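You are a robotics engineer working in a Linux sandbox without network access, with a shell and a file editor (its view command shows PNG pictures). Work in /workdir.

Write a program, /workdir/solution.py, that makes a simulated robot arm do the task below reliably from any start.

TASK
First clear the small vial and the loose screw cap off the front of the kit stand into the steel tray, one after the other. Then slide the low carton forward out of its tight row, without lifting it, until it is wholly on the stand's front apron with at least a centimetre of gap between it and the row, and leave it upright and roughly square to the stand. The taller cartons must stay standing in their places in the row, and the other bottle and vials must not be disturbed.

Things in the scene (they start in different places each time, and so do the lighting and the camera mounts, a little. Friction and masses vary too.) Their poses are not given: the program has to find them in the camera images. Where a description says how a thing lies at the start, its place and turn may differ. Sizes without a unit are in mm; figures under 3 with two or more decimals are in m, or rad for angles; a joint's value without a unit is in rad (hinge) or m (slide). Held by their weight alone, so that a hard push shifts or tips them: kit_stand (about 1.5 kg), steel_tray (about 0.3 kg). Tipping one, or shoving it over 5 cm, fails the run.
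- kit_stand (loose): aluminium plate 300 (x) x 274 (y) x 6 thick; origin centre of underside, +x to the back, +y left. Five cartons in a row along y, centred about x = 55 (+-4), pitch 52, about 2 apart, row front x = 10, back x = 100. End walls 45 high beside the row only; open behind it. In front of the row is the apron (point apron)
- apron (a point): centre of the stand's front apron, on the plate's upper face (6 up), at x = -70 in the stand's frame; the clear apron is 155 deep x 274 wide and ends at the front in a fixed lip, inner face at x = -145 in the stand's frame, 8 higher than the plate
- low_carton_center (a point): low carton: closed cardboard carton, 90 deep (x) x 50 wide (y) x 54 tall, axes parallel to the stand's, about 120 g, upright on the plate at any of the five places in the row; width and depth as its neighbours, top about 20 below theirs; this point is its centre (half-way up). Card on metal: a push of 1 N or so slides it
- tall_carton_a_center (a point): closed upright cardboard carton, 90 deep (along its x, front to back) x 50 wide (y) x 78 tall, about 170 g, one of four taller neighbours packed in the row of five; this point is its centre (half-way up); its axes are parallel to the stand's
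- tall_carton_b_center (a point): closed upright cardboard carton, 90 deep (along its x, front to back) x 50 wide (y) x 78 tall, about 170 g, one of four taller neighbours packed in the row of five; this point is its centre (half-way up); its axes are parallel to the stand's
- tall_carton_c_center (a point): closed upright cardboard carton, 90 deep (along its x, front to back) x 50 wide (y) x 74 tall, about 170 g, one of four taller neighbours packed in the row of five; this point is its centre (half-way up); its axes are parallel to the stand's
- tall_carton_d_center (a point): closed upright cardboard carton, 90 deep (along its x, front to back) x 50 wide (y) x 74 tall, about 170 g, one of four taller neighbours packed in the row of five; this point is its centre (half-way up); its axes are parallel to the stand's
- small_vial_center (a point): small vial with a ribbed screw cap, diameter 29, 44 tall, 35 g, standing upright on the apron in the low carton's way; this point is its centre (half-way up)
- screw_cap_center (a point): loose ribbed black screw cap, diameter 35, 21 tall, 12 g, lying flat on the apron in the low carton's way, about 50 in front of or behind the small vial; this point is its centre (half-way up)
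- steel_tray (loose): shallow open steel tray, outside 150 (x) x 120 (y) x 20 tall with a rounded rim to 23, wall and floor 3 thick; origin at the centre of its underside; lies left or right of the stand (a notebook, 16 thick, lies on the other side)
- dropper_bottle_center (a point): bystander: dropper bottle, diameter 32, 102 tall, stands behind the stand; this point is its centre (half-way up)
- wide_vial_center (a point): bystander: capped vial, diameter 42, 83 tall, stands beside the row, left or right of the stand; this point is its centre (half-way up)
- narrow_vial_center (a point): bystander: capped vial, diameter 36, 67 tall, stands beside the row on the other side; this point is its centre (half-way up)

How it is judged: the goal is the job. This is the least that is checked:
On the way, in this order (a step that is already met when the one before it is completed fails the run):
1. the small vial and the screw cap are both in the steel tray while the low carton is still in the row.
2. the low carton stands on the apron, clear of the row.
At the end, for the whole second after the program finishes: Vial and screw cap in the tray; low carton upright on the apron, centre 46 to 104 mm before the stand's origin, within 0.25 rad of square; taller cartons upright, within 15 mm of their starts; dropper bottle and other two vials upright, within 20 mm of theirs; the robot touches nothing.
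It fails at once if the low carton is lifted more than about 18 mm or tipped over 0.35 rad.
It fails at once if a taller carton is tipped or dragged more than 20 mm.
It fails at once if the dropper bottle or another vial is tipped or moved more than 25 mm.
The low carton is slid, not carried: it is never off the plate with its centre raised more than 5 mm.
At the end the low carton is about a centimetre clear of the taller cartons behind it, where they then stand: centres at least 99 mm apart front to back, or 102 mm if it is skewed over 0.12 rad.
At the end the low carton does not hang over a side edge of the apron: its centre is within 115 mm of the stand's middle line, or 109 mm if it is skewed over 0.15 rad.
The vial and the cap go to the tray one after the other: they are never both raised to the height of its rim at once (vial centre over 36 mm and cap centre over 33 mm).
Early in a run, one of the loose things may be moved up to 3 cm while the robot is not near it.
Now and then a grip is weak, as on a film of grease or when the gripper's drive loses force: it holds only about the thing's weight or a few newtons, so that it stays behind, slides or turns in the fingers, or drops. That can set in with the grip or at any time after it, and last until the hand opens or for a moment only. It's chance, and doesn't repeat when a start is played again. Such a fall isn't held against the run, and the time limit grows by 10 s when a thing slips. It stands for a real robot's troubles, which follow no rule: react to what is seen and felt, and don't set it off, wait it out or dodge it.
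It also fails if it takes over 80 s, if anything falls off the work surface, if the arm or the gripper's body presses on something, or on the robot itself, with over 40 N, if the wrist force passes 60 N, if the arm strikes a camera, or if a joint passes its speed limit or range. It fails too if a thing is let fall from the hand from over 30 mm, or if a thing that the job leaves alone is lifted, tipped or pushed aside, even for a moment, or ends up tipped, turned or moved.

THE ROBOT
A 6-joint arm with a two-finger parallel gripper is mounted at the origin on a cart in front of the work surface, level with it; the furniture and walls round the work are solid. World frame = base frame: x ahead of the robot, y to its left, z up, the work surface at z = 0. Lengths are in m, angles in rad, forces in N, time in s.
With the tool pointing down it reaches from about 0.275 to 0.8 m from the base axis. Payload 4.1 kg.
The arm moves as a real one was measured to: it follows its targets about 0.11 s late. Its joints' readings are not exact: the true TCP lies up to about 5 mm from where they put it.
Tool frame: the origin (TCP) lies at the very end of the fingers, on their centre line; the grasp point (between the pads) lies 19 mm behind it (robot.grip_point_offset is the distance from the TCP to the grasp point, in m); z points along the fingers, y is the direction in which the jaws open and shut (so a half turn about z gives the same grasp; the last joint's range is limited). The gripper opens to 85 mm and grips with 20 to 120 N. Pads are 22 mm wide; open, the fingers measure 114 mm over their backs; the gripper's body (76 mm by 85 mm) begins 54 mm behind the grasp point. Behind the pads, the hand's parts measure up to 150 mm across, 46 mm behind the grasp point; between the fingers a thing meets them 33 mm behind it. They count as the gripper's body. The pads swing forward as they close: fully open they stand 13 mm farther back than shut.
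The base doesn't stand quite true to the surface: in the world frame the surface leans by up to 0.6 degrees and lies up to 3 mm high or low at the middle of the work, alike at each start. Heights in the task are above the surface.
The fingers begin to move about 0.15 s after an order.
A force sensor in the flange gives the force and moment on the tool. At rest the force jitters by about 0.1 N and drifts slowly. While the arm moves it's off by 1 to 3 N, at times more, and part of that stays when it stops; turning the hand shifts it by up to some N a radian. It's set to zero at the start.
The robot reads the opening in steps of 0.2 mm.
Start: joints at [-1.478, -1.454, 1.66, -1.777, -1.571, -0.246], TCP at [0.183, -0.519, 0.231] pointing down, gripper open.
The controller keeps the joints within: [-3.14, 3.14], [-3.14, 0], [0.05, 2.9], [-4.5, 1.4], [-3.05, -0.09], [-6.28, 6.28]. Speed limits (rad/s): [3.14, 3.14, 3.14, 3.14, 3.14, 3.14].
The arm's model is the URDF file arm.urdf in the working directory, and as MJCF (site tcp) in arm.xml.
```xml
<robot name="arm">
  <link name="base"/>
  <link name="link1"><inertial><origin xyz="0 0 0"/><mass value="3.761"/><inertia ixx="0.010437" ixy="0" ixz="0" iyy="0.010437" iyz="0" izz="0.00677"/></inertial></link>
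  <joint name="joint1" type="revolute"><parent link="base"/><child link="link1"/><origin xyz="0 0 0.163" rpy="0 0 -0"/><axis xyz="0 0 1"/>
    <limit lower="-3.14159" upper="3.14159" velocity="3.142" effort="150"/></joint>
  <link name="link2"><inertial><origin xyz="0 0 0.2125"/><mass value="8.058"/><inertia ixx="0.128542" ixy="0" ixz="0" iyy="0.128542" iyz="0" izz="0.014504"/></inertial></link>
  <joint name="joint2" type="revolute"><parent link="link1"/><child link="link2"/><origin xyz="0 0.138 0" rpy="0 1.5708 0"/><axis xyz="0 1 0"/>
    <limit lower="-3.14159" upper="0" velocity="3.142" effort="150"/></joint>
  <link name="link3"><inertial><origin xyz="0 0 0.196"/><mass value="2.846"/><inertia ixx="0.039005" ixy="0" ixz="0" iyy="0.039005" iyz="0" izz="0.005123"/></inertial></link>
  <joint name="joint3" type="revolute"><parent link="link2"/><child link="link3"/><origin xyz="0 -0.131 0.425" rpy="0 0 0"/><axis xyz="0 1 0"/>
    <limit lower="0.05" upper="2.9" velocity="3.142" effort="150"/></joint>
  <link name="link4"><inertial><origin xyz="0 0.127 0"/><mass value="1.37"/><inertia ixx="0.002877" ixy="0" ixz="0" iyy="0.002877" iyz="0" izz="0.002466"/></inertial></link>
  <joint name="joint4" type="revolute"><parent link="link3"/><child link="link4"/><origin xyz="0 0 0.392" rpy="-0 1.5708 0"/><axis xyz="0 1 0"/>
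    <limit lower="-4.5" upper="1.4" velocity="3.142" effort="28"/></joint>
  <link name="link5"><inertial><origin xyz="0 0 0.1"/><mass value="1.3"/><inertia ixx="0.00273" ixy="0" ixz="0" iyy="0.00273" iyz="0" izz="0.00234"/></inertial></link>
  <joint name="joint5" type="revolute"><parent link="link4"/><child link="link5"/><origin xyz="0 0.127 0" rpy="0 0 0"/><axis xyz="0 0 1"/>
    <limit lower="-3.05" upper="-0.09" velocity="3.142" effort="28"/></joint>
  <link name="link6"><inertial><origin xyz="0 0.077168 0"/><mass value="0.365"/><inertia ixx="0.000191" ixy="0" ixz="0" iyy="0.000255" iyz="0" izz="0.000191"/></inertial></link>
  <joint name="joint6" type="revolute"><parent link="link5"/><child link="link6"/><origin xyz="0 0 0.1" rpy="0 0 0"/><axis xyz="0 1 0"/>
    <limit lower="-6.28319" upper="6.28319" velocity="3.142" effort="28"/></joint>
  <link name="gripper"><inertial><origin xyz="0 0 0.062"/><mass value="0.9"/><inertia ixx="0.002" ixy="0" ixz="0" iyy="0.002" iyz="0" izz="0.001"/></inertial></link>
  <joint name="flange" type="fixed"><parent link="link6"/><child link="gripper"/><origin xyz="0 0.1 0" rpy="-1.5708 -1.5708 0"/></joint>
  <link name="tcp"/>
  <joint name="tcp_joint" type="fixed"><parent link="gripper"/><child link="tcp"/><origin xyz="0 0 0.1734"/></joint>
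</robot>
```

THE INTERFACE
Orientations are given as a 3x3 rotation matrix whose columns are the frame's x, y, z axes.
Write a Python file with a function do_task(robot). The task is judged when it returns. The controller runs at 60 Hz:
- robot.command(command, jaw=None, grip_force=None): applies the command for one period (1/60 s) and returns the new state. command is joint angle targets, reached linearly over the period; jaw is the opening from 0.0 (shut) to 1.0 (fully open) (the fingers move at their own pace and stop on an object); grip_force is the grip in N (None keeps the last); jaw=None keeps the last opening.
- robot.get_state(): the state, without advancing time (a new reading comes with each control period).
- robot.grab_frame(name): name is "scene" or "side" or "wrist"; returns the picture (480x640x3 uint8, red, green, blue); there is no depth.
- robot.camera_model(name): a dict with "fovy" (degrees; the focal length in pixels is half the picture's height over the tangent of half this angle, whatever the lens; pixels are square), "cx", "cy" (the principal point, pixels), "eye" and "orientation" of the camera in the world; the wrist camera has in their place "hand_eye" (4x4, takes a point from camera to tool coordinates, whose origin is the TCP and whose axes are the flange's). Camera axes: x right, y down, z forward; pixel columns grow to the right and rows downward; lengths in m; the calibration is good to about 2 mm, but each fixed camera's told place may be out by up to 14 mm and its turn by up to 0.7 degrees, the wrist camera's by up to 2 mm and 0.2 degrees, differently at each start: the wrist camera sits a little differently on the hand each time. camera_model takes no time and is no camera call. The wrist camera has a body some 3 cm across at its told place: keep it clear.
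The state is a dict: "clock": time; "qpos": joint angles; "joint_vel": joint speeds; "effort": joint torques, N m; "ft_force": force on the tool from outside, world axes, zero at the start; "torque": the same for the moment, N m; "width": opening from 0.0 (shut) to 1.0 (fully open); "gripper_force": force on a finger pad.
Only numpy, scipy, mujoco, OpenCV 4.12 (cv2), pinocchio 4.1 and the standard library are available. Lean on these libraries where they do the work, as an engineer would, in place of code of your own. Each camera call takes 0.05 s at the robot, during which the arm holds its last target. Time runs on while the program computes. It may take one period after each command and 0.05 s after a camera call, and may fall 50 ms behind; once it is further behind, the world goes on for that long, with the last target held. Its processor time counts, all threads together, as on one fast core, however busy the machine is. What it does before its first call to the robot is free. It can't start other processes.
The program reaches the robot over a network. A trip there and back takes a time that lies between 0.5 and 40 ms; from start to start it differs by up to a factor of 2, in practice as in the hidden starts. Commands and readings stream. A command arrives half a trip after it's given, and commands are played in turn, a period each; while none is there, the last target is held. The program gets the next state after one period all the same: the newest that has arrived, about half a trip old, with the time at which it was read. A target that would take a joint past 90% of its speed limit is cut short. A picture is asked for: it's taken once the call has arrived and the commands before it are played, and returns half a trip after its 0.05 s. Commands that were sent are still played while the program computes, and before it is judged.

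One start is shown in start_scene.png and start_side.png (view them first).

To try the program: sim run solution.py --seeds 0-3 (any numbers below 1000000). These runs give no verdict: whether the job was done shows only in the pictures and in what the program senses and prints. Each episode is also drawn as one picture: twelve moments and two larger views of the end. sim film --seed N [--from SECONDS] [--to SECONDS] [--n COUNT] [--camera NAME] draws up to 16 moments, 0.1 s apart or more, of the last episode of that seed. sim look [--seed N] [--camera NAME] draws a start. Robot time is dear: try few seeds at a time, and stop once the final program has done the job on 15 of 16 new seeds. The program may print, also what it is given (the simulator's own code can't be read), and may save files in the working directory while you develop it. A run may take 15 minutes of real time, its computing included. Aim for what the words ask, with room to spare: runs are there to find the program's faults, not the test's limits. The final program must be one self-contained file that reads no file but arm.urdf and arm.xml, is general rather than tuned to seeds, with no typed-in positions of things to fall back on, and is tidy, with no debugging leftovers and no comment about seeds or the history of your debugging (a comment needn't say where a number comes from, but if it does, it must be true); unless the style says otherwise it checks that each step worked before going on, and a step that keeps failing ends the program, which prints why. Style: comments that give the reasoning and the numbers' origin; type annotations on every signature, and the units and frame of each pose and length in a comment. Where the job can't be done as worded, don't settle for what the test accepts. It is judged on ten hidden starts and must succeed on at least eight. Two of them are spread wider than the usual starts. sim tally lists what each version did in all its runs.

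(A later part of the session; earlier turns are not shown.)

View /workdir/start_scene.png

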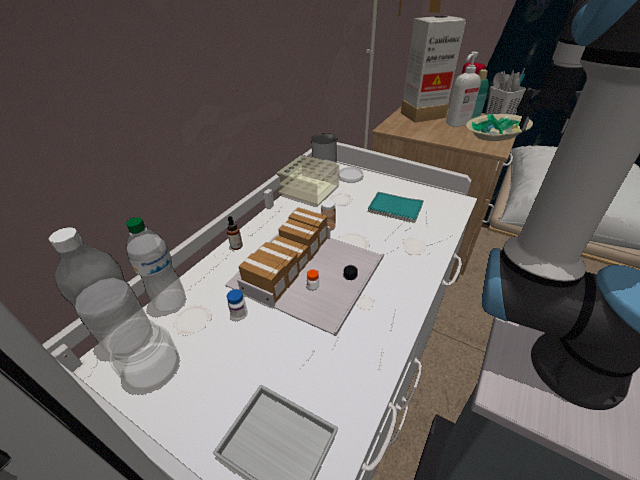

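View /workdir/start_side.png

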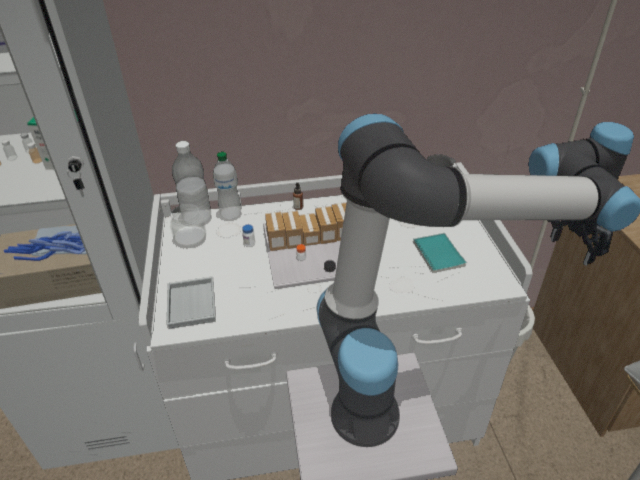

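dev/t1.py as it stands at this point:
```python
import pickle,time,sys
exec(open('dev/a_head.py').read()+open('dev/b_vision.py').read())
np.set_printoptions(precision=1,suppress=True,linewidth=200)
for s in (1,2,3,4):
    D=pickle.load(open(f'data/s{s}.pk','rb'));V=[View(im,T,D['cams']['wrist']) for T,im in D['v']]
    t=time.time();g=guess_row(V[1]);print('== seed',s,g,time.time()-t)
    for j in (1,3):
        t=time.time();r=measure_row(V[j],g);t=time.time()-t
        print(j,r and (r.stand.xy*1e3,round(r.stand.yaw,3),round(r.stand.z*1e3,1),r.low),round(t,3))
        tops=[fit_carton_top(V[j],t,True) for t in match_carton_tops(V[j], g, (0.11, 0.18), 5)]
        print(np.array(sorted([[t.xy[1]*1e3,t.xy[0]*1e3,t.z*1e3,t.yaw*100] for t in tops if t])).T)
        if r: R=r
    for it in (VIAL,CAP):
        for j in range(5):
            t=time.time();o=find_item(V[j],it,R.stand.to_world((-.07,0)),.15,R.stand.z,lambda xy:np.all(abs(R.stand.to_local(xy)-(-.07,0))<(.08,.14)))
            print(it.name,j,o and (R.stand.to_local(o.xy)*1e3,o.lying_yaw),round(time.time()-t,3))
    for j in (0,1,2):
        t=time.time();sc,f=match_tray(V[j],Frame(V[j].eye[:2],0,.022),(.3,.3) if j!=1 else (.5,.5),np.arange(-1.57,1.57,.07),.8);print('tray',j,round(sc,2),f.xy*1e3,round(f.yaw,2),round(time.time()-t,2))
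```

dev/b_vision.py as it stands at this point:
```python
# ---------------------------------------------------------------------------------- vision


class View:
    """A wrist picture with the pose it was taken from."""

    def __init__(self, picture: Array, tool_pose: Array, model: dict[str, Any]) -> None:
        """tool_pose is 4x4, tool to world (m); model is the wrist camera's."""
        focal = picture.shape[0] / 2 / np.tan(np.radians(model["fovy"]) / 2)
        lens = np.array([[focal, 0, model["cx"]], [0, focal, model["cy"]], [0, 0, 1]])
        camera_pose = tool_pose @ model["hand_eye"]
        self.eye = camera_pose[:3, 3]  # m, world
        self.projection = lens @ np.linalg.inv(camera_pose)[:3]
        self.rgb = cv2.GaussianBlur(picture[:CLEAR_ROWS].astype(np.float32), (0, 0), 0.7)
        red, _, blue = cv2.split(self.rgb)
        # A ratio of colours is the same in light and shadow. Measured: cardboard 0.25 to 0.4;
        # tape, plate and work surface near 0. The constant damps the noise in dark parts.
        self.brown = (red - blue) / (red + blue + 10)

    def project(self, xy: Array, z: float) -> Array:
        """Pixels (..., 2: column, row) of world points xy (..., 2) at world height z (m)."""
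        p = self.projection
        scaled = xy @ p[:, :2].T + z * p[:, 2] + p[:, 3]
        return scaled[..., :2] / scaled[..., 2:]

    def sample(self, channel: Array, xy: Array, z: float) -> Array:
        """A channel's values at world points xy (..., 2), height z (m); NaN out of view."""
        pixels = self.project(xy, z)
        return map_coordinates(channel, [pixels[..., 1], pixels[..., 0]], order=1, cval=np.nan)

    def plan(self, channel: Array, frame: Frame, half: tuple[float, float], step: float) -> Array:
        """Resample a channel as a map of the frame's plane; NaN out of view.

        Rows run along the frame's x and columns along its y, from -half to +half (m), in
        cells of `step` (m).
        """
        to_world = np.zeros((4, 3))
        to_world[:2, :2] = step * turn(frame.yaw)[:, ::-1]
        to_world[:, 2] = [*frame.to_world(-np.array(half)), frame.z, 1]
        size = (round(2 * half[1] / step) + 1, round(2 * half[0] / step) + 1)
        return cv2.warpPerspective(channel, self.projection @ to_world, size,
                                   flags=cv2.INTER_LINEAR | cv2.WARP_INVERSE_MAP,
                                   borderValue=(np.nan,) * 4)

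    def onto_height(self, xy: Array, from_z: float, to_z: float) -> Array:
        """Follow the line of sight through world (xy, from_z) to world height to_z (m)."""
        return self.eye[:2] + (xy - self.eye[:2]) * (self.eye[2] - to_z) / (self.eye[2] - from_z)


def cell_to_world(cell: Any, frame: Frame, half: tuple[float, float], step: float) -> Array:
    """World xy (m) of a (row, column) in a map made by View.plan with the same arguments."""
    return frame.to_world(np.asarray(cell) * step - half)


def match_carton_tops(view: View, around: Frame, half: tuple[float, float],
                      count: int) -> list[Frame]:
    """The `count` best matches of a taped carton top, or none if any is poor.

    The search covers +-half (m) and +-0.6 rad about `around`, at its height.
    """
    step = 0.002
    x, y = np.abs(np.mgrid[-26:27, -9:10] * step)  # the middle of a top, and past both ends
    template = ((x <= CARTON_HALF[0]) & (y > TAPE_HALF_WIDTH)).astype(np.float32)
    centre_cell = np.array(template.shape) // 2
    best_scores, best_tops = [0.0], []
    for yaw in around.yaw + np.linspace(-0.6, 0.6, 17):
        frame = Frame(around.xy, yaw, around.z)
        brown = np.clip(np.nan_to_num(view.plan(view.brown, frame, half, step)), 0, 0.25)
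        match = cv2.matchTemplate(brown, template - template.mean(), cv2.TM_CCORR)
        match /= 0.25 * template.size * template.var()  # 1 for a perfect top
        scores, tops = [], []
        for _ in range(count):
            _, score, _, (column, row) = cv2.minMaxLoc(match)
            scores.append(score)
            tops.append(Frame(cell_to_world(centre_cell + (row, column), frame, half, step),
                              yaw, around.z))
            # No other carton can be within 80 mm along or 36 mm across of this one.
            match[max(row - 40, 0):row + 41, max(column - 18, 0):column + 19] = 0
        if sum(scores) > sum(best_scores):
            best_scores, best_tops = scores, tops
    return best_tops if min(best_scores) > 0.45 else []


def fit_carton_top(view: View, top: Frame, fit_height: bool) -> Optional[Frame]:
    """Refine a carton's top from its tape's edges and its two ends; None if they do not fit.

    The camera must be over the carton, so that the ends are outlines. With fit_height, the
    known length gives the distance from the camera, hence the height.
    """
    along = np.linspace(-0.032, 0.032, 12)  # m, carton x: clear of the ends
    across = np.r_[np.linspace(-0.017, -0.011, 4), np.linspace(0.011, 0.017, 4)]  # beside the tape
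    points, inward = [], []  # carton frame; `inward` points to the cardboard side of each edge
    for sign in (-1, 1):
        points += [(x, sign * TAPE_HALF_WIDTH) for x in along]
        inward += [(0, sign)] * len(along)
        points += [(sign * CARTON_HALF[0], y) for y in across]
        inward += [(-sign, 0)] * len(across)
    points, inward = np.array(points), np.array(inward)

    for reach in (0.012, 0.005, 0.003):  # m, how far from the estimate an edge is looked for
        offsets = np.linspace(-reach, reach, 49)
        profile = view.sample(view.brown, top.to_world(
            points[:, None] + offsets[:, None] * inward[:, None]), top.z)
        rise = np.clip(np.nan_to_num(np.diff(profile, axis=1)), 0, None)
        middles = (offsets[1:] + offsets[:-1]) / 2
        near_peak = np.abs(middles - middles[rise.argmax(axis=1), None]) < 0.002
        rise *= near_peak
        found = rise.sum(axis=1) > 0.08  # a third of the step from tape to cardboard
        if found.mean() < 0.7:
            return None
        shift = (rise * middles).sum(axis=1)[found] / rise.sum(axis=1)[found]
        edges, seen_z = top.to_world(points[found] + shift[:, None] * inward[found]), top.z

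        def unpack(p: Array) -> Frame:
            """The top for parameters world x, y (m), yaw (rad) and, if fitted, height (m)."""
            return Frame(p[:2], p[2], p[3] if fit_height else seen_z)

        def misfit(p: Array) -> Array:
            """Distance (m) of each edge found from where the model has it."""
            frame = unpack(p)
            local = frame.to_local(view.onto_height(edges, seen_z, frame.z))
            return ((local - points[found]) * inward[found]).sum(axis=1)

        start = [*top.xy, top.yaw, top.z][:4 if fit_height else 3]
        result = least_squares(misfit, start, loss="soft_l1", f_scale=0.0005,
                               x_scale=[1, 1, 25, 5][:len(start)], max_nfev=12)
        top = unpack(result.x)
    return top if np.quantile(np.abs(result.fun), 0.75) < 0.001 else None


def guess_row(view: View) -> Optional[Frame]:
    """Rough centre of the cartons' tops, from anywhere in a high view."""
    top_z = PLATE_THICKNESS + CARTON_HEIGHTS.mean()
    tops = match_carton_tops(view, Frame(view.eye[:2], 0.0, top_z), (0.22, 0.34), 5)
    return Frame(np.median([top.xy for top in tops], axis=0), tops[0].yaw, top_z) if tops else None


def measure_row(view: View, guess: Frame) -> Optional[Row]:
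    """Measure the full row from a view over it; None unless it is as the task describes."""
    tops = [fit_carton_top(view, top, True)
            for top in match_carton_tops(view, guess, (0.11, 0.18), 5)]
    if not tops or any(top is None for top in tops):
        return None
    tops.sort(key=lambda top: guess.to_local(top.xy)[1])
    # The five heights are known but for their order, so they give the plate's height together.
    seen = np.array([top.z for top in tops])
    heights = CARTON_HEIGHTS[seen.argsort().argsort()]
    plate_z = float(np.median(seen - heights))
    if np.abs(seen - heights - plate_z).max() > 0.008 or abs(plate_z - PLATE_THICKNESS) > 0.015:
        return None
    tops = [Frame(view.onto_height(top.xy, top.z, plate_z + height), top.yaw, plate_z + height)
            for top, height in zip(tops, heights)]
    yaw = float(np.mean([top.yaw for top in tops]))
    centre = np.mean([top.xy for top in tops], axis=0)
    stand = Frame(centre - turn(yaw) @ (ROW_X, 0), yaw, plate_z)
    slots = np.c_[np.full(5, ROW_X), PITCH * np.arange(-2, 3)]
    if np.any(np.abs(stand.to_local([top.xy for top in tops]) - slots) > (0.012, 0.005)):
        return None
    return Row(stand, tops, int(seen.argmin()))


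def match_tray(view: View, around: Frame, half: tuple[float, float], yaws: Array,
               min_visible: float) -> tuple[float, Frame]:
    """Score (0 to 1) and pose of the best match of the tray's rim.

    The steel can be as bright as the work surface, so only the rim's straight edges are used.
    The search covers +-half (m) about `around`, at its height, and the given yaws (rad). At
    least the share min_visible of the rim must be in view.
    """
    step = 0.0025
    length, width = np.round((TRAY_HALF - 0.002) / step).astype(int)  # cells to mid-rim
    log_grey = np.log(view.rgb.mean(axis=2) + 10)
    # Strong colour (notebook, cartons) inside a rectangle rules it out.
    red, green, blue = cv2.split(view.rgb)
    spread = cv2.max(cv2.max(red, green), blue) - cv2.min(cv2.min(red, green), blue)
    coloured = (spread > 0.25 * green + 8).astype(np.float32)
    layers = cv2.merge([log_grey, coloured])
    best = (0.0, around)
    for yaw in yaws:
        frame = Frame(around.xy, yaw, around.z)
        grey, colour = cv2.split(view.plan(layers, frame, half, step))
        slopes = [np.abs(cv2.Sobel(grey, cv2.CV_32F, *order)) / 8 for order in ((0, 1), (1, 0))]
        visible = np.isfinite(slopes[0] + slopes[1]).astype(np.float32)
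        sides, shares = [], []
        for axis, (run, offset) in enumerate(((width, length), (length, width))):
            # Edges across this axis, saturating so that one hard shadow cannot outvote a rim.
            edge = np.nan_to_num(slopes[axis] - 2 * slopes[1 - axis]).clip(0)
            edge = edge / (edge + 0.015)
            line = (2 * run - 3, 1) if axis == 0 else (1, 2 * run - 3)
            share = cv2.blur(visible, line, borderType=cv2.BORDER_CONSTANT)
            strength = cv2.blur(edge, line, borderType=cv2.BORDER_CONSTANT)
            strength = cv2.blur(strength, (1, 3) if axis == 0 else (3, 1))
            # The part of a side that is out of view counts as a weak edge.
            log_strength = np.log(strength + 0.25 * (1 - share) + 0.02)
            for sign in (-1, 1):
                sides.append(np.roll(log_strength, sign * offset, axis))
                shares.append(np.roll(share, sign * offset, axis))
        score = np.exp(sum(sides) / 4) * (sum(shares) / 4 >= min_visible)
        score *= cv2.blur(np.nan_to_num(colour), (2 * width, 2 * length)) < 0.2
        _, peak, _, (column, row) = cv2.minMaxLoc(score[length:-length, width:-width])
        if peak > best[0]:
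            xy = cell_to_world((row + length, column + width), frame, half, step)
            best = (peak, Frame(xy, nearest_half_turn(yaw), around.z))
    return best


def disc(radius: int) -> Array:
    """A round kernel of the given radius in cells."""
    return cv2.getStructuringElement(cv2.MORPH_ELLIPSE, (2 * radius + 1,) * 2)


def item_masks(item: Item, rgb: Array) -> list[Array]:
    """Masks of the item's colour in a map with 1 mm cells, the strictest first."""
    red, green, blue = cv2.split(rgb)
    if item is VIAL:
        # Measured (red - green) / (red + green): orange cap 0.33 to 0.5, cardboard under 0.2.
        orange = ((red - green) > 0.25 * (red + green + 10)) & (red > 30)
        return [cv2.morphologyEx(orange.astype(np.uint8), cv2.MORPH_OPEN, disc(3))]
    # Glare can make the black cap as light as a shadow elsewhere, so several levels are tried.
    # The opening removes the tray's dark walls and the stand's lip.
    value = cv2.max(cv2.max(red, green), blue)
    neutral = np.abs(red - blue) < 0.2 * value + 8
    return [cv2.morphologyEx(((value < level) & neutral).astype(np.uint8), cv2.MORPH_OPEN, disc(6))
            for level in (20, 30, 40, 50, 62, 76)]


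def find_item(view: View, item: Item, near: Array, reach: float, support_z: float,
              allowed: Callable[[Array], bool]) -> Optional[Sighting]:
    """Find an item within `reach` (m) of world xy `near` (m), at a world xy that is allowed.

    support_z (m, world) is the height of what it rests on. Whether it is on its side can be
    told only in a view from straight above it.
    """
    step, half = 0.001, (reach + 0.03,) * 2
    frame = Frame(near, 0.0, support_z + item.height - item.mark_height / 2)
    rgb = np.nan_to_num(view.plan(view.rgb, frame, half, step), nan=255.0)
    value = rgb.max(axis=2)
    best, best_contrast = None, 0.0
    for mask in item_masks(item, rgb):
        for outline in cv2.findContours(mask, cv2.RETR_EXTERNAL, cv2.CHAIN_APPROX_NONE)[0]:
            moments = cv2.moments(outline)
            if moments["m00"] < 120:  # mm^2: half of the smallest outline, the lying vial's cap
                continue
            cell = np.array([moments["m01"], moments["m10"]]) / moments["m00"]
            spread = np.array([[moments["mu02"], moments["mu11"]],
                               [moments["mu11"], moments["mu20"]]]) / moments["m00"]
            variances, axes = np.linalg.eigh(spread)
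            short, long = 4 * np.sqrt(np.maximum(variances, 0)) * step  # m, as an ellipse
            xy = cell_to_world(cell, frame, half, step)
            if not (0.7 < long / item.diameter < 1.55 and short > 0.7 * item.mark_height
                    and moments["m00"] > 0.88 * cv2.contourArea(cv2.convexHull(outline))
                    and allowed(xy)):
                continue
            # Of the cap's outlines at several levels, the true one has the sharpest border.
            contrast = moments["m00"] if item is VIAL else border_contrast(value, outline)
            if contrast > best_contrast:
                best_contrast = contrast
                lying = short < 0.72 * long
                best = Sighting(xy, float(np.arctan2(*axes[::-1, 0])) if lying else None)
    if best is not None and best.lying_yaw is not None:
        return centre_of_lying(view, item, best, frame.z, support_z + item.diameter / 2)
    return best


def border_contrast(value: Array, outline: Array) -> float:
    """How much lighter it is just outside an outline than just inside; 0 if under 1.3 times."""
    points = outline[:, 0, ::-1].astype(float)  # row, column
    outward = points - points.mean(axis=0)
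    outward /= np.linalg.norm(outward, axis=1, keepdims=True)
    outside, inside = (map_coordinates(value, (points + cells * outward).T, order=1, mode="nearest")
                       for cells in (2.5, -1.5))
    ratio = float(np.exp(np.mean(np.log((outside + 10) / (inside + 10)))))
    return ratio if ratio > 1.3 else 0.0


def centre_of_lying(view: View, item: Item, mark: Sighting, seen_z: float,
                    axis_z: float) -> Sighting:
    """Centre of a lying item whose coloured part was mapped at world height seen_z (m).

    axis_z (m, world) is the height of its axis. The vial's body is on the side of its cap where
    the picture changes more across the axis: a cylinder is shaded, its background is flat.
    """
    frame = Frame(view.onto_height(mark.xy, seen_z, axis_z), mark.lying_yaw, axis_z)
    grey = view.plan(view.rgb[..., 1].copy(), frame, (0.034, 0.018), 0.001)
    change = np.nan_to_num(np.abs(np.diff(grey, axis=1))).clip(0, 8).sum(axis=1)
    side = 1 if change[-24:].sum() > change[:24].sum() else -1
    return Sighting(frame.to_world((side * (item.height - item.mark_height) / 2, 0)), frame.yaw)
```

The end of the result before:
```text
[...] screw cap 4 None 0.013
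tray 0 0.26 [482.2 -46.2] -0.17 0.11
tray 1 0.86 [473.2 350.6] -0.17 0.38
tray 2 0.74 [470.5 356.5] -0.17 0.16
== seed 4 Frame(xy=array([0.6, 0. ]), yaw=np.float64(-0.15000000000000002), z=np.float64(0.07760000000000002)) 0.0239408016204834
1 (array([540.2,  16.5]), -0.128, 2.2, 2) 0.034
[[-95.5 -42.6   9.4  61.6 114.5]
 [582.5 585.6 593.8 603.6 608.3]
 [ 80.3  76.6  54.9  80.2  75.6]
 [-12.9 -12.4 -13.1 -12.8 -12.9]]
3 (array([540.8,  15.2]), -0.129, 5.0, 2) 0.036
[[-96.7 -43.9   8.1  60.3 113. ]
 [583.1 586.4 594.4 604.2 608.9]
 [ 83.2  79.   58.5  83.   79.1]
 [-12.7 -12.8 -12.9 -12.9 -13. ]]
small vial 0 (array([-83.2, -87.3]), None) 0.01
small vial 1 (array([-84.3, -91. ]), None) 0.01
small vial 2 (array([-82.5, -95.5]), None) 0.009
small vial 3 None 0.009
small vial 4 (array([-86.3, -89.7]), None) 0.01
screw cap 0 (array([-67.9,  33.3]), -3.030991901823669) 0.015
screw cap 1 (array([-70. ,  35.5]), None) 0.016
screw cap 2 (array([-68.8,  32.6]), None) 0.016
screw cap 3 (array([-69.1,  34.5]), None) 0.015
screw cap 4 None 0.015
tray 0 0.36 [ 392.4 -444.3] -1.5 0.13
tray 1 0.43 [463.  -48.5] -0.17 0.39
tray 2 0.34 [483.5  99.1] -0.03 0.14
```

```bash
cd /workdir; python3 - <<'E'
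s=open('dev/b_vision.py').read()
a=s.index('def item_masks'); b=s.index('def centre_of_lying')
s=s[:a]+'''def item_masks(item: Item, rgb: Array) -> list[Array]:
    """Masks of the item's colour in a map with 1 mm cells."""
    red, green, blue = cv2.split(rgb)
    if item is VIAL:
        # Measured (red - green) / (red + green): orange cap 0.33 to 0.5, cardboard under 0.2.
        orange = ((red - green) > 0.25 * (red + green + 10)) & (red > 30)
        return [cv2.morphologyEx(orange.astype(np.uint8), cv2.MORPH_OPEN, disc(3))]
    # Glare lifts the black cap to a third of the surface's brightness and shadows darken the
    # surface to a half or less, so several levels are tried. The opening removes the tray's dark
    # walls and the stand's lip.
    value = cv2.max(cv2.max(red, green), blue)
    lit = np.nanquantile(value[::4, ::4], 0.9)
    neutral = np.abs(red - blue) < 0.2 * value + 8
    return [cv2.morphologyEx(((value < share * lit) & neutral).astype(np.uint8),
                             cv2.MORPH_OPEN, disc(6)) for share in (0.12, 0.2, 0.28, 0.36, 0.45)]


def border_contrast(value: Array, outline: Array) -> float:
    """How many times brighter it is just outside an outline than inside; NaN if cut off."""
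    points = outline[:, 0, ::-1].astype(float)  # row, column
    outward = points - points.mean(axis=0)
    outward /= np.linalg.norm(outward, axis=1, keepdims=True)
    outside, inside = (map_coordinates(value, (points + cells * outward).T, order=1, cval=np.nan)
                       for cells in (2.5, -1.5))
    return float(np.exp(np.mean(np.log((outside + 10) / (inside + 10)))))


def find_item(view: View, item: Item, near: Array, reach: float, row: Row) -> Optional[Sighting]:
    """Find an item within about `reach` (m) of world xy `near` (m).

    Whether it is on its side can be told only in a view from straight above it.
    """
    step, half = 0.001, (reach + 0.03,) * 2
    support_z = row.support_z(near)
    frame = Frame(near, 0.0, support_z + item.height - item.mark_height / 2)
    rgb = view.plan(view.rgb, frame, half, step)
    value = rgb.max(axis=2)
    best, best_merit = None, 0.0
    for mask in item_masks(item, rgb):
        for outline in cv2.findContours(mask, cv2.RETR_EXTERNAL, cv2.CHAIN_APPROX_NONE)[0]:
            moments = cv2.moments(outline)
            area = moments["m00"]  # mm^2
            if area < 120:  # under half of the smallest outline, the lying vial's cap
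                continue
            xy = cell_to_world((moments["m01"] / area, moments["m10"] / area), frame, half, step)
            variances, axes = np.linalg.eigh(np.array([[moments["mu02"], moments["mu11"]],
                                                       [moments["mu11"], moments["mu20"]]]) / area)
            short, long = 4 * np.sqrt(np.maximum(variances, 0)) * step  # m, as an ellipse
            contrast = border_contrast(value, outline)
            x, y = row.stand.to_local(xy)
            # The row and the dropper bottle behind it have dark and amber parts of their own.
            behind_apron = x > ROW_X - CARTON_HALF[0] and abs(y) < PLATE_HALF[1] + 0.02
            if (behind_apron or not 0.75 < long / item.diameter < 1.55
                    or short < 0.7 * item.mark_height
                    or area < 0.88 * cv2.contourArea(cv2.convexHull(outline))
                    or not contrast > (1.3 if item is CAP else 0.0)):
                continue
            # Of the cap's outlines at several levels, the true one has the sharpest border.
            merit = contrast if item is CAP else area
            if merit > best_merit:
                axis_yaw = float(np.arctan2(axes[1, 0], axes[0, 0]))
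                best, best_merit = Sighting(xy, axis_yaw if short < 0.75 * long else None), merit
    if best is not None and best.lying_yaw is not None:
        return centre_of_lying(view, item, best, frame.z, support_z + item.diameter / 2)
    return best


'''+s[b:]
open('dev/b_vision.py','w').write(s)
E
cat > dev/c_arm.py <<'E'
# ---------------------------------------------------------------------------------- motion

RATE = 60  # Hz, the controller's
GRIP_FORCE = 30.0  # N: ample for 35 to 120 g, and light enough to let a blocked thing slide
Pose = tuple[float, float, float, float]  # tool pointing down: TCP world x, y, z (m), yaw (rad)


def tool_orientation(yaw: float) -> Array:
    """Tool axes in the world (3x3) when it points down with its x axis at yaw (rad)."""
    c, s = np.cos(yaw), np.sin(yaw)
    return np.array([[c, s, 0], [s, -c, 0], [0, 0, -1]])


class Arm:
    """Straight-line moves of the downward tool, the gripper and the wrist camera."""

    def __init__(self, robot: Any) -> None:
        self.model = mujoco.MjModel.from_xml_path("arm.xml")
        self.data = mujoco.MjData(self.model)
        self.robot = robot
        self.camera = robot.camera_model("wrist")
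        self.state = robot.get_state()
        self.joints = np.array(self.state["qpos"], float)  # rad, the last target
        self.target = self.pose()  # the last target, laid out as a Pose

    def forward(self, joints: Array) -> Array:
        """Tool pose (4x4, tool to world, m) at the given joint angles (rad)."""
        self.data.qpos[:] = joints
        mujoco.mj_kinematics(self.model, self.data)
        pose = np.eye(4)
        pose[:3, :3], pose[:3, 3] = self.data.site_xmat[0].reshape(3, 3), self.data.site_xpos[0]
        return pose

    def inverse(self, pose: Array) -> Array:
        """Joint angles (rad) for a Pose close to the last target, by Newton's method."""
        joints, jacobian = self.joints.copy(), np.zeros((6, 6))
        orientation = tool_orientation(pose[3])
        for _ in range(10):
            now = self.forward(joints)
            error = np.r_[pose[:3] - now[:3, 3],
                          Rotation.from_matrix(orientation @ now[:3, :3].T).as_rotvec()]
            if np.linalg.norm(error) < 1e-5:
                return joints
            mujoco.mj_comPos(self.model, self.data)
            mujoco.mj_jacSite(self.model, self.data, jacobian[:3], jacobian[3:], 0)
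            joints += np.linalg.solve(jacobian, error)
        raise StepFailed(f"the arm cannot reach {np.round(pose[:3], 3)}")

    def pose(self) -> Array:
        """Where the joint readings put the tool, laid out as a Pose."""
        now = self.forward(self.state["qpos"])
        return np.r_[now[:3, 3], np.arctan2(now[1, 0], now[0, 0])]

    def opening(self) -> float:
        """Distance between the pads, m."""
        return self.state["width"] * FULL_OPENING

    def step(self, pose: Array) -> None:
        """Aim at a Pose for one period."""
        self.joints, self.target = self.inverse(pose), pose
        self.state = self.robot.command(self.joints)

    def hold(self, seconds: float) -> None:
        """Keep the last target."""
        for _ in range(round(seconds * RATE)):
            self.state = self.robot.command(self.joints)

    def settle(self) -> None:
        """Wait, 0.6 s at most, for the lagging arm to come within 0.3 mm of its target."""
        for _ in range(round(0.6 * RATE)):
            if np.abs((self.pose() - self.target) * (1, 1, 1, 0.2)).max() < 0.0003:
                return
            self.hold(1 / RATE)

    def move(self, poses: list[Pose], speed: float, max_force: float = 25.0,
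             abort: Callable[[], bool] = lambda: False) -> bool:
        """Move through the poses at `speed` (m/s), rounding the corners, and settle.

        Stops and returns False if abort() holds or the wrist force changes by max_force (N).
        """
        corners = np.vstack([self.target, poses])
        legs = np.diff(corners, axis=0)
        turn_rate = 1.6  # rad/s, half of the last joint's limit
        durations = np.maximum(np.linalg.norm(legs[:, :3], axis=1) / speed,
                               np.abs(legs[:, 3]) / turn_rate) + 1e-6
        times = np.r_[0, np.cumsum(durations)]
        # Smoothing the path in time ramps the speed up and down; faster moves get longer ramps.
        window = np.hanning(round(RATE * (0.15 + 0.6 * speed)) + 2)[1:-1]
        clock = np.arange(1 - len(window), times[-1] * RATE + len(window)) / RATE
        path = np.array([np.convolve(np.interp(clock, times, column), window / window.sum(),
                                     "valid") for column in corners.T]).T
        # The sensor's offset changes from move to move, so force is counted from this start.
        rest = np.array(self.state["ft_force"])
        for pose in path:
            self.step(pose)
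            if np.linalg.norm(self.state["ft_force"] - rest) > max_force:
                self.retreat_to(self.pose())
                return False
            if abort():
                self.settle()
                return False
        self.settle()
        return not abort()

    def retreat_to(self, pose: Array) -> None:
        """Pull the target back to a Pose just passed, so that the arm presses on no farther."""
        # At most 5 mm a period, which is within the joints' speed limits.
        periods = int(np.linalg.norm(pose[:3] - self.target[:3]) / 0.005) + 1
        for between in np.linspace(self.target, pose, periods + 1)[1:]:
            self.step(between)
        self.hold(0.15)

    def travel(self, poses: list[Pose], speed: float) -> None:
        """Move through free space; meeting anything on the way ends the program."""
        if not self.move(poses, speed):
            raise StepFailed(f"the hand met something at {np.round(self.pose()[:3], 3)}")

    def at_height(self, z: float) -> Pose:
        """The last target, moved to world height z (m)."""
        return (self.target[0], self.target[1], z, self.target[3])

    def set_jaws(self, opening: float) -> None:
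        """Order an opening (m) without waiting for it."""
        self.state = self.robot.command(self.joints, jaw=min(opening / FULL_OPENING, 1.0),
                                        grip_force=GRIP_FORCE)

    def wait_for_jaws(self) -> None:
        """Wait until the fingers, which start about 0.15 s late, have stopped."""
        self.hold(0.25)
        for _ in range(20):
            before = self.opening()
            self.hold(0.1)
            if abs(self.opening() - before) < 0.0003:
                return

    def view(self) -> View:
        """Take a wrist picture; the arm must be at rest."""
        picture = self.robot.grab_frame("wrist")
        self.hold(1 / RATE)
        return View(picture, self.forward(self.state["qpos"]), self.camera)

    def look_down_at(self, xy: Array, z: float, yaw: float = 0.0) -> View:
        """Take a picture from straight above world xy (m), with the TCP at world height z (m)."""
        offset = (tool_orientation(yaw) @ self.camera["hand_eye"][:3, 3])[:2]
        if self.target[2] < CLEAR_Z - 0.001:
            self.travel([self.at_height(CLEAR_Z)], 0.2)
        self.travel([(*(xy - offset), z, yaw)], 0.45)
        return self.view()


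E
cat > dev/d_task.py <<'E'
# ---------------------------------------------------------------------------------- the job

# World heights of the TCP, m. The camera is 0.14 higher.
CLEAR_Z = 0.125  # the fingers pass over everything near the stand (dropper bottle: 0.102)
ROW_VIEW_Z = 0.19  # the whole row is in view
SEARCH_Z = 0.36  # 0.38 by 0.9 of the work surface is in view
# World xy (m) from above which the right, middle and left of the work surface are searched.
SEARCH_RIGHT, SEARCH_MIDDLE, SEARCH_LEFT = np.array([(0.53, -0.33), (0.60, 0.0), (0.53, 0.30)])

# Things are carried low, so that a slip does little harm, but with the fingertips a vial's
# height over the tray's rim, so that one that has slid down in the grip still clears it.
CARRY_HEIGHT = TRAY_RIM + VIAL.height + 0.005  # m, TCP above the work surface
JAW_ROOM = 0.012  # m, between each pad and the thing before gripping
GOAL_X = -0.073  # m, stand x for the low carton's centre: 38 mm from the row, 27 from the lip
PAD_BACK = 0.008  # m, from the TCP to the back of a shut fingertip
ATTEMPTS = 4


def survey_tray(arm: Arm, xy: Array) -> tuple[float, Frame]:
    """Score and pose of the best tray in a high view from above world xy (m)."""
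    view = arm.look_down_at(xy, SEARCH_Z)
    return match_tray(view, Frame(xy, 0.0, TRAY_RIM), (0.26, 0.24),
                      np.linspace(-np.pi / 2, np.pi / 2, 44, endpoint=False), 0.7)


def survey(arm: Arm) -> tuple[Frame, Frame]:
    """Rough poses of the row's top and of the tray's rim."""
    for _ in range(2):
        score, tray = survey_tray(arm, SEARCH_RIGHT)  # the arm starts on this side
        if score < 0.7:  # a plainly seen tray scores about 0.8, other things up to about 0.5
            score, tray = max((score, tray), survey_tray(arm, SEARCH_LEFT), key=lambda m: m[0])
        row_top = guess_row(arm.look_down_at(SEARCH_MIDDLE, SEARCH_Z))
        if row_top is not None and score > 0.45:
            return row_top, tray
    raise StepFailed("the row of cartons was not found" if row_top is None
                     else "the tray was not found")


def look_at_row(arm: Arm, row_top: Frame) -> Row:
    """Measure the row from above its last known centre, allowing for its having been moved."""
    for attempt in range(3):
        row = measure_row(arm.look_down_at(row_top.xy, ROW_VIEW_Z + 0.02 * attempt, row_top.yaw),
                          row_top)
        if row is not None:
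            return row
        row_top = guess_row(arm.look_down_at(row_top.xy, SEARCH_Z)) or row_top
    raise StepFailed("the five cartons could not be measured in their row")


def top_of(row: Row) -> Frame:
    """Centre of the cartons' tops."""
    return Frame(row.stand.to_world((ROW_X, 0)), row.stand.yaw,
                 row.stand.z + CARTON_HEIGHTS.mean())


def refind_tray(view: View, tray: Frame) -> Optional[Frame]:
    """The tray in a close view that may show only part of it, within 5 cm of where it was."""
    score, found = match_tray(view, tray, tuple(TRAY_HALF + 0.055),
                              tray.yaw + np.linspace(-0.3, 0.3, 21), 0.35)
    return found if score > 0.35 else None


def locate(arm: Arm, item: Item, places: list[Array], row: Row) -> tuple[Sighting, View]:
    """Find an item, searching round each world xy (m) in turn; ends with a close view of it."""
    looks = [(places[0], CLEAR_Z, 0.13)] + [(xy, SEARCH_Z - 0.08, 0.2) for xy in places]
    for xy, z, reach in looks:
        for _ in range(4):  # follow it until it lies still under the camera
            view = arm.look_down_at(xy, z, row.stand.yaw)
            seen = find_item(view, item, xy, reach, row)
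            if seen is None:
                break
            if z == CLEAR_Z and np.linalg.norm(seen.xy - xy) < 0.02:
                return seen, view
            xy, z, reach = seen.xy, CLEAR_Z, 0.06
    raise StepFailed(f"the {item.name} was not found")


def block(frame: Frame, half: Any, top_z: float) -> Array:
    """Points (n, 3; world, m) on the top of an upright block with half sizes `half` (m)."""
    x, y = (np.linspace(-h, h, int(2 * h / 0.006) + 2) for h in half)
    xy = frame.to_world(np.stack(np.meshgrid(x, y), axis=-1).reshape(-1, 2))
    return np.c_[xy, np.full(len(xy), top_z)]


def fixed_obstacles(row: Row, tray: Frame) -> Array:
    """Points (n, 3; world, m) on the tops of the things that the hand must keep clear of."""
    def part(frame: Frame, centre: Any, half: Any, top_z: float) -> Array:
        """A block whose centre and half sizes (m) are in `frame`; top_z (m) is in the world."""
        return block(Frame(frame.to_world(centre), frame.yaw, top_z), half, top_z)

    stand = row.stand
    blocks = [block(top, CARTON_HALF, top.z) for top in row.cartons]
    blocks.append(part(stand, (LIP_X - 0.002, 0), (0.002, PLATE_HALF[1]), stand.z + LIP_HEIGHT))
    for side in (-1, 1):
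        # The vials beside the row are not measured: their whole strip is taken as 83 mm tall.
        blocks.append(part(stand, (ROW_X, side * 0.18), (0.065, 0.045), row.table_z + 0.083))
        blocks.append(part(tray, (side * TRAY_HALF[0], 0), (0.002, TRAY_HALF[1]), tray.z))
        blocks.append(part(tray, (0, side * TRAY_HALF[1]), (TRAY_HALF[0], 0.002), tray.z))
    return np.vstack(blocks)


def hand_clearance(pose: Pose, opening: float, obstacles: Array) -> float:
    """Least distance (m) from the hand, at a Pose and opening (m), to the obstacles' points."""
    local = np.abs(Frame(np.array(pose[:2]), pose[3], 0.0).to_local(obstacles[:, :2]))
    # Half sizes along tool x and y, and the height above the TCP at which each part begins (m):
    # the fingers, their links and the body.
    parts = ((0.014, opening / 2 + 0.015, 0.0), (0.020, opening / 2 + 0.033, 0.036),
             (0.042, 0.075, 0.068))
    return min(np.maximum((local - (x, y)).max(axis=1), pose[2] + z - obstacles[:, 2]).min()
               for x, y, z in parts)


def plan_grip(item: Item, seen: Sighting, row: Row, obstacles: Array) -> Pose:
    """The grip across the item that leaves the hand most room, near square to the stand."""
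    support_z = row.support_z(seen.xy)
    if seen.lying_yaw is None:
        z, yaws = support_z + item.tip_height, row.stand.yaw + np.linspace(-1.5, 1.5, 31)
    else:
        z, yaws = support_z + CAP.tip_height, [nearest_half_turn(seen.lying_yaw, row.stand.yaw)]
    opening = item.diameter + 2 * JAW_ROOM
    grips = [(*seen.xy, z + raised, yaw) for yaw in yaws for raised in (0.0, 0.005)]
    room = [hand_clearance(grip, opening, obstacles) for grip in grips]
    # Room beyond 12 mm is of no use; within it, a square and deep grip is preferred.
    merit = [min(r, 0.012) - 0.003 * abs(grip[3] - row.stand.yaw) - 0.9 * (grip[2] - z)
             for r, grip in zip(room, grips)]
    return grips[int(np.argmax(merit))]


def is_holding(arm: Arm, item: Item) -> bool:
    """Whether the shut jaws stand as far apart as the item is wide or, turned, tall."""
    return 0.8 * min(item.diameter, item.height) < arm.opening() < item.diameter + 0.008


def pick_up(arm: Arm, item: Item, grip: Pose, row: Row) -> bool:
    """Grip the item and lift it to carrying height; False if it did not come along."""
    arm.set_jaws(item.diameter + 2 * JAW_ROOM)
    arm.travel([(grip[0], grip[1], CLEAR_Z, grip[3])], 0.3)
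    arm.wait_for_jaws()
    if arm.move([arm.at_height(grip[2] + 0.025)], 0.1, max_force=10.0):
        arm.move([grip], 0.04, max_force=7.0)
    if arm.target[2] > grip[2] + 0.006:  # stopped on top of something, not just on the plate
        return False
    arm.set_jaws(0.0)
    arm.wait_for_jaws()
    return is_holding(arm, item) and arm.move(
        [arm.at_height(row.table_z + CARRY_HEIGHT)], 0.1, abort=lambda: not is_holding(arm, item))


def carry_to_tray(arm: Arm, item: Item, row: Row, tray: Frame) -> bool:
    """Carry the item to above the tray's middle; False if it is lost on the way."""
    z, yaw = row.table_z + CARRY_HEIGHT, tray.yaw
    side = np.sign(row.stand.to_local(tray.xy)[1])
    # Along the apron and on to 0.26 m from the middle line, in front of the vial beside the row.
    lane_x, lane_end = -0.08, 0.26
    y = row.stand.to_local(arm.target[:2])[1]
    route = []
    if side * y < lane_end - 0.03:
        route = [(*row.stand.to_world((lane_x, y + side * 0.03)), z, arm.target[3]),
                 (*row.stand.to_world((lane_x, side * lane_end)), z, (arm.target[3] + yaw) / 2)]
    return arm.move([*route, (*tray.xy, z, yaw)], 0.2, max_force=15.0,
                    abort=lambda: not is_holding(arm, item))


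def set_down(arm: Arm, item: Item, xy: Array, yaw: float, tip_z: float) -> None:
    """Lower the item at world xy (m) until it touches, at about TCP height tip_z (m), and let go."""
    def lost() -> bool:
        """Whether the item has left the jaws."""
        return not is_holding(arm, item)

    if arm.move([(*xy, arm.target[2], yaw)], 0.12, abort=lost):
        # An early touch means that it has slid down in the grip: back off and feel again slowly.
        if not arm.move([arm.at_height(tip_z + 0.007)], 0.06, max_force=7.0, abort=lost):
            arm.move([arm.at_height(arm.target[2] + 0.004)], 0.03)
        arm.move([arm.at_height(tip_z - 0.008)], 0.015, max_force=4.0, abort=lost)
    arm.set_jaws(item.diameter + 2 * JAW_ROOM)
    arm.wait_for_jaws()


def is_in_tray(seen: Optional[Sighting], tray: Frame) -> bool:
    """Whether a sighted item's centre is inside the tray's walls."""
    return seen is not None and bool(np.all(np.abs(tray.to_local(seen.xy)) < TRAY_HALF - 0.008))


def free_spot(tray: Frame, taken: Optional[Sighting]) -> Array:
    """World xy (m) in the tray for the next item: 30 mm off its middle, away from `taken`."""
    far_end = taken is None or tray.to_local(taken.xy)[0] < 0
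    return tray.to_world((0.030 if far_end else -0.030, 0))


def clear_item(arm: Arm, item: Item, row: Row, tray: Frame,
               in_tray: Optional[Sighting]) -> tuple[Frame, Sighting]:
    """Put an item into the tray, away from what is there; returns both as last seen."""
    apron = row.stand.to_world((-0.07, 0))
    last_xy = apron
    for attempt in range(ATTEMPTS + 1):
        seen, view = locate(arm, item, [last_xy, apron, (apron + tray.xy) / 2, tray.xy], row)
        if np.linalg.norm(seen.xy - tray.xy) < 0.13:
            tray = refind_tray(view, tray) or tray
            if is_in_tray(seen, tray):
                return tray, seen
        if attempt == ATTEMPTS:
            break
        obstacles = fixed_obstacles(row, tray)
        cap = find_item(view, CAP, seen.xy, 0.09, row) if item is VIAL else None
        if cap is not None:
            cap_z = row.support_z(cap.xy) + CAP.height
            obstacles = np.vstack([obstacles, block(Frame(cap.xy, row.stand.yaw, cap_z),
                                                    (CAP.diameter / 2,) * 2, cap_z)])
        grip = plan_grip(item, seen, row, obstacles)
        if pick_up(arm, item, grip, row) and carry_to_tray(arm, item, row, tray):
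            tray = refind_tray(arm.view(), tray) or tray  # it may have been moved since
            tip_z = grip[2] - row.support_z(seen.xy) + row.table_z + TRAY_FLOOR
            set_down(arm, item, free_spot(tray, in_tray), tray.yaw, tip_z)
        else:
            print(f"the {item.name} was missed or slipped; looking for it again")
            arm.set_jaws(item.diameter + 2 * JAW_ROOM)
            arm.wait_for_jaws()
        last_xy = arm.target[:2]
    raise StepFailed(f"the {item.name} is not in the tray after {ATTEMPTS} attempts")


def look_at_carton(arm: Arm, expected: Frame, yaw: float) -> Frame:
    """Measure the low carton's top from above it, with the hand at `yaw` (rad)."""
    for z in (CLEAR_Z, CLEAR_Z + 0.03, CLEAR_Z + 0.06):
        view = arm.look_down_at(expected.xy, z, yaw)
        # The window is too narrow to take in a neighbour's tape.
        for top in match_carton_tops(view, expected, (0.09, 0.045), 1):
            expected = top
            fitted = fit_carton_top(view, top, False)
            if fitted is not None and np.linalg.norm(fitted.xy - view.eye[:2]) < 0.025:
                return fitted
    raise StepFailed("the low carton could not be measured")


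def push_out(arm: Arm, carton: Frame, stand: Frame) -> Frame:
    """Push the carton forward from behind with shut fingers; returns where it should now be.

    The jaws' travel lies along the slot, so the hand's thin side (22 to 40 mm) passes between
    the neighbours, 54 mm apart, and the flat back of a fingertip keeps the carton straight.
    """
    yaw = stand.yaw - np.pi / 2
    x, y = stand.to_local(carton.xy)
    contact = CARTON_HALF[0] + PAD_BACK  # m, from the carton's centre to the pushing TCP
    z = carton.z - 0.018  # low enough to bear on its back, with the wide parts above the row
    behind = stand.to_world((x + contact + 0.012, y))
    arm.travel([(*behind, CLEAR_Z, yaw)], 0.3)
    if not arm.move([arm.at_height(z)], 0.06, max_force=8.0):
        return carton
    # The carton takes about 1 N and the stand some 5 N or more; the sensor is off by up to 3 N.
    arm.move([(*stand.to_world((GOAL_X + contact, y)), z, yaw)], 0.045, max_force=8.0)
    reached = stand.to_local(arm.target[:2])[0]
    arm.travel([(*stand.to_world((reached + 0.008, y)), z, yaw)], 0.05)
    return Frame(stand.to_world((min(x, reached - contact), y)), stand.yaw, carton.z)


def square_up(arm: Arm, carton: Frame, stand: Frame) -> Frame:
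    """Grip the carton by its sides and slide it to its place; returns where it should now be."""
    y = np.clip(stand.to_local(carton.xy)[1], -2 * PITCH, 2 * PITCH)
    goal = Frame(stand.to_world((GOAL_X, y)), stand.yaw, carton.z)
    z = carton.z - 0.025
    arm.set_jaws(2 * (CARTON_HALF[1] + JAW_ROOM))
    arm.travel([(*carton.xy, CLEAR_Z, carton.yaw)], 0.3)
    arm.wait_for_jaws()
    if not arm.move([arm.at_height(z)], 0.06, max_force=8.0):
        return carton
    arm.set_jaws(0.0)
    arm.wait_for_jaws()
    arm.move([(*goal.xy, z, goal.yaw)], 0.03, max_force=15.0)
    arm.set_jaws(2 * (CARTON_HALF[1] + JAW_ROOM))
    arm.wait_for_jaws()
    return goal


def slide_carton(arm: Arm, row: Row) -> None:
    """Bring the low carton onto the apron, square and clear of the row."""
    stand, carton = row.stand, row.cartons[row.low]
    for attempt in range(ATTEMPTS + 1):
        arm.set_jaws(0.0) if attempt == 0 else None
        # Measured with the hand turned as for the push, so that the wrist's errors cancel.
        carton = look_at_carton(arm, carton, stand.yaw - np.pi / 2)
        (x, y), skew = stand.to_local(carton.xy), carton.yaw - stand.yaw
        if abs(x - GOAL_X) < 0.014 and abs(y) < 2 * PITCH + 0.005 and abs(skew) < 0.1:
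            print(f"low carton at stand x {x * 1e3:.0f} mm, y {y * 1e3:.0f} mm, skew {skew:.2f} rad")
            return
        if attempt == ATTEMPTS:
            break
        if x > ROW_X - 2 * CARTON_HALF[0]:  # its back is still between the neighbours
            arm.set_jaws(0.0)
            arm.wait_for_jaws()
            carton = push_out(arm, carton, stand)
        else:
            carton = square_up(arm, carton, stand)
    raise StepFailed(f"the low carton is not in place after {ATTEMPTS} attempts")


def check_neighbours(arm: Arm, row: Row) -> None:
    """Check that the taller cartons stand where they stood before the push."""
    view = arm.look_down_at(top_of(row).xy, ROW_VIEW_Z, row.stand.yaw)
    shifts = []
    for before in row.cartons[:row.low] + row.cartons[row.low + 1:]:
        now = fit_carton_top(view, before, False)
        shifts.append(np.inf if now is None else np.linalg.norm(now.xy - before.xy))
    if max(shifts) > 0.01:
        raise StepFailed("a taller carton is no longer in its place")
    print(f"taller cartons moved by {max(shifts) * 1e3:.1f} mm at most")


def do_task(robot: Any) -> None:
    """Do the job, or stop clear of everything and print why not."""
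    arm = Arm(robot)
    try:
        row_top, tray = survey(arm)
        # The row is measured afresh before each step: the stand is loose and may be moved.
        row = look_at_row(arm, row_top)
        tray.z = row.table_z + TRAY_RIM
        tray, vial = clear_item(arm, VIAL, row, tray, None)
        row = look_at_row(arm, top_of(row))
        clear_item(arm, CAP, row, tray, vial)
        row = look_at_row(arm, top_of(row))
        slide_carton(arm, row)
        check_neighbours(arm, row)
        print("done")
    except StepFailed as failure:
        print(f"stopped: {failure}")
        arm.move([arm.at_height(max(arm.target[2], CLEAR_Z))], 0.1)
E
cat > dev/hooks.py <<'E'

# ---- dev hooks
import pickle as _pk, os as _os
np.set_printoptions(precision=4,suppress=True,linewidth=200)
_V=[];_A=[];_TR=[]
_vi=View.__init__
def _v(self,p,T,m):
    _vi(self,p,T,m);_V.append((T,p,_A[0].state['clock']))
View.__init__=_v
_ai=Arm.__init__
def _a(self,r):
    _ai(self,r);_A.append(self)
    class P:
        def __getattr__(s,n):return getattr(r,n)
        def command(s,*a,**k):
            st=r.command(*a,**k);_TR.append(np.r_[st['clock'],st['qpos'],st['ft_force'],st['width'],st['gripper_force']]);return st
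    self.robot=P()
Arm.__init__=_a
def _f(o):
    if isinstance(o,Frame):return f"F({o.xy[0]*1e3:.1f},{o.xy[1]*1e3:.1f},z{o.z*1e3:.1f},a{o.yaw:.3f})"
    if isinstance(o,Row):return f"Row({_f(o.stand)},low{o.low} {_f(o.cartons[o.low])})"
    if isinstance(o,Sighting):return f"S({o.xy[0]*1e3:.1f},{o.xy[1]*1e3:.1f},{o.lying_yaw})"
    if isinstance(o,tuple):return "("+",".join(_f(x) for x in o)+")"
    if isinstance(o,View):return "v"
    if isinstance(o,float):return f"{o:.4f}"
    return str(o)
def _wrap(n):
    g=globals()[n]
    def w(*a,**k):
        r=g(*a,**k);A=_A[0]
        ex=f" z={A.target[2]*1e3:.1f} w={A.opening()*1e3:.1f}" if n in('set_down','pick_up','carry_to_tray') else ''
        if n=='set_down':ex+=f" dz={(A.target[2]-a[4])*1e3:.1f}"
        if n=='plan_grip':ex=f" room={hand_clearance(r,a[0].diameter+2*JAW_ROOM,a[3])*1e3:.0f} loc={a[2].stand.to_local(np.array(r[:2]))}"
        print(f"{A.state['clock']:.1f} [{len(_V)-1}] {n} {_f(r)}{ex}");return r
    globals()[n]=w
for _n in "match_tray measure_row locate plan_grip pick_up carry_to_tray set_down look_at_carton push_out square_up".split():_wrap(_n)
_mv=Arm.move
def _m(self,*a,**k):
    r=_mv(self,*a,**k)
    if not r and a[1]>0.02:print(f"  {self.state['clock']:.1f} move stopped",self.target,a[1],k.get('max_force'))
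    return r
Arm.move=_m
_dt=do_task
def do_task(robot):
    try:_dt(robot)
    finally:
        e=robot.camera_model('scene')['eye'][0];print('t',_A[0].state['clock'],f'id {e:.6f}')
        _pk.dump({'cam':_A[0].camera,'v':_V,'tr':np.array(_TR),'scene':robot.grab_frame('scene')},open(f'data/r{e:.6f}.pk','wb'))
E
cat > dev/build.sh <<'E'
cat dev/a_head.py dev/b_vision.py dev/c_arm.py dev/d_task.py > solution.py; cat solution.py dev/hooks.py > dev/run.py
E
sh dev/build.sh; sim run dev/run.py --seeds 2
```

```text
seed 2: ran (61.2 s, 0.07 s of it while the program computed)
  peaks (forces smoothed over 0.04 s; joint_speed as a share of its limit): {'wrist_N': 9.45, 'joint_speed': 0.48}
  printed:
    1.5 [0] match_tray (0.8553,F(533.2,-352.3,z23.0,a0.143))
    4.0 [2] measure_row Row(F(558.2,75.2,z6.0,a-0.129),low0 F(597.1,-36.3,z60.0,a-0.124))
    5.8 [4] locate (S(477.5,-8.2,None),v)
    5.8 [4] plan_grip (0.4775,-0.0082,0.0200,-0.2286) room=15 loc=[-0.0693 -0.093 ]
      10.3 move stopped [ 0.4775 -0.0082  0.0691 -0.2286] 0.1 None
    10.3 [4] pick_up False z=69.1 w=0.0
    the small vial was missed or slipped; looking for it again
    12.5 [5] locate (S(476.6,-9.9,None),v)
    12.5 [5] plan_grip (0.4766,-0.0099,0.0200,-0.2286) room=15 loc=[-0.07   -0.0948]
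      17.0 move stopped [ 0.4766 -0.0099  0.0678 -0.2286] 0.1 None
    17.0 [5] pick_up False z=67.8 w=0.0
    the small vial was missed or slipped; looking for it again
    19.2 [6] locate (S(476.1,-11.8,None),v)
    19.2 [6] plan_grip (0.4761,-0.0118,0.0200,-0.2286) room=15 loc=[-0.0703 -0.0968]
    23.7 [6] pick_up True z=72.0 w=28.1
    26.0 [6] carry_to_tray True z=72.0 w=28.1
    26.1 [7] match_tray (0.6052,F(556.5,-340.6,z23.0,a0.173))
    29.2 [7] set_down None z=18.3 w=53.0 dz=1.3
    31.0 [8] locate (S(585.6,-336.5,None),v)
    31.0 [8] match_tray (0.8374,F(556.5,-340.6,z23.0,a0.143))
    32.5 [9] measure_row Row(F(558.1,75.2,z6.2,a-0.128),low0 F(597.0,-36.2,z60.2,a-0.123))
    34.3 [11] locate (S(445.0,60.1,None),v)
    34.3 [11] plan_grip (0.4450,0.0601,0.0102,-0.1280) room=21 loc=[-0.1102 -0.0293]
    39.0 [11] pick_up True z=72.2 w=33.4
    41.6 [11] carry_to_tray True z=72.2 w=33.4
    41.7 [12] match_tray (0.5599,F(556.5,-340.6,z23.0,a0.173))
    44.8 [12] set_down None z=8.8 w=59.1 dz=1.6
    46.6 [13] locate (S(526.8,-347.0,None),v)
    46.6 [13] match_tray (0.7192,F(546.7,-342.3,z23.0,a0.173))
    48.2 [14] measure_row Row(F(558.1,75.2,z6.2,a-0.128),low0 F(597.0,-36.2,z60.2,a-0.122))
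    49.9 [15] look_at_carton F(597.5,-31.8,z60.2,a-0.128)
    56.5 [15] push_out F(472.8,-15.8,z60.2,a-0.128)
    58.2 [16] look_at_carton F(464.8,-14.8,z60.2,a-0.125)
    low carton at stand x -81 mm, y -101 mm, skew 0.00 rad
    taller cartons moved by 0.2 mm at most
    done
    t 59.8333 id 0.219125
seed 2 drawn, picture: /workdir/pics/film_6_2.png
1 run
```

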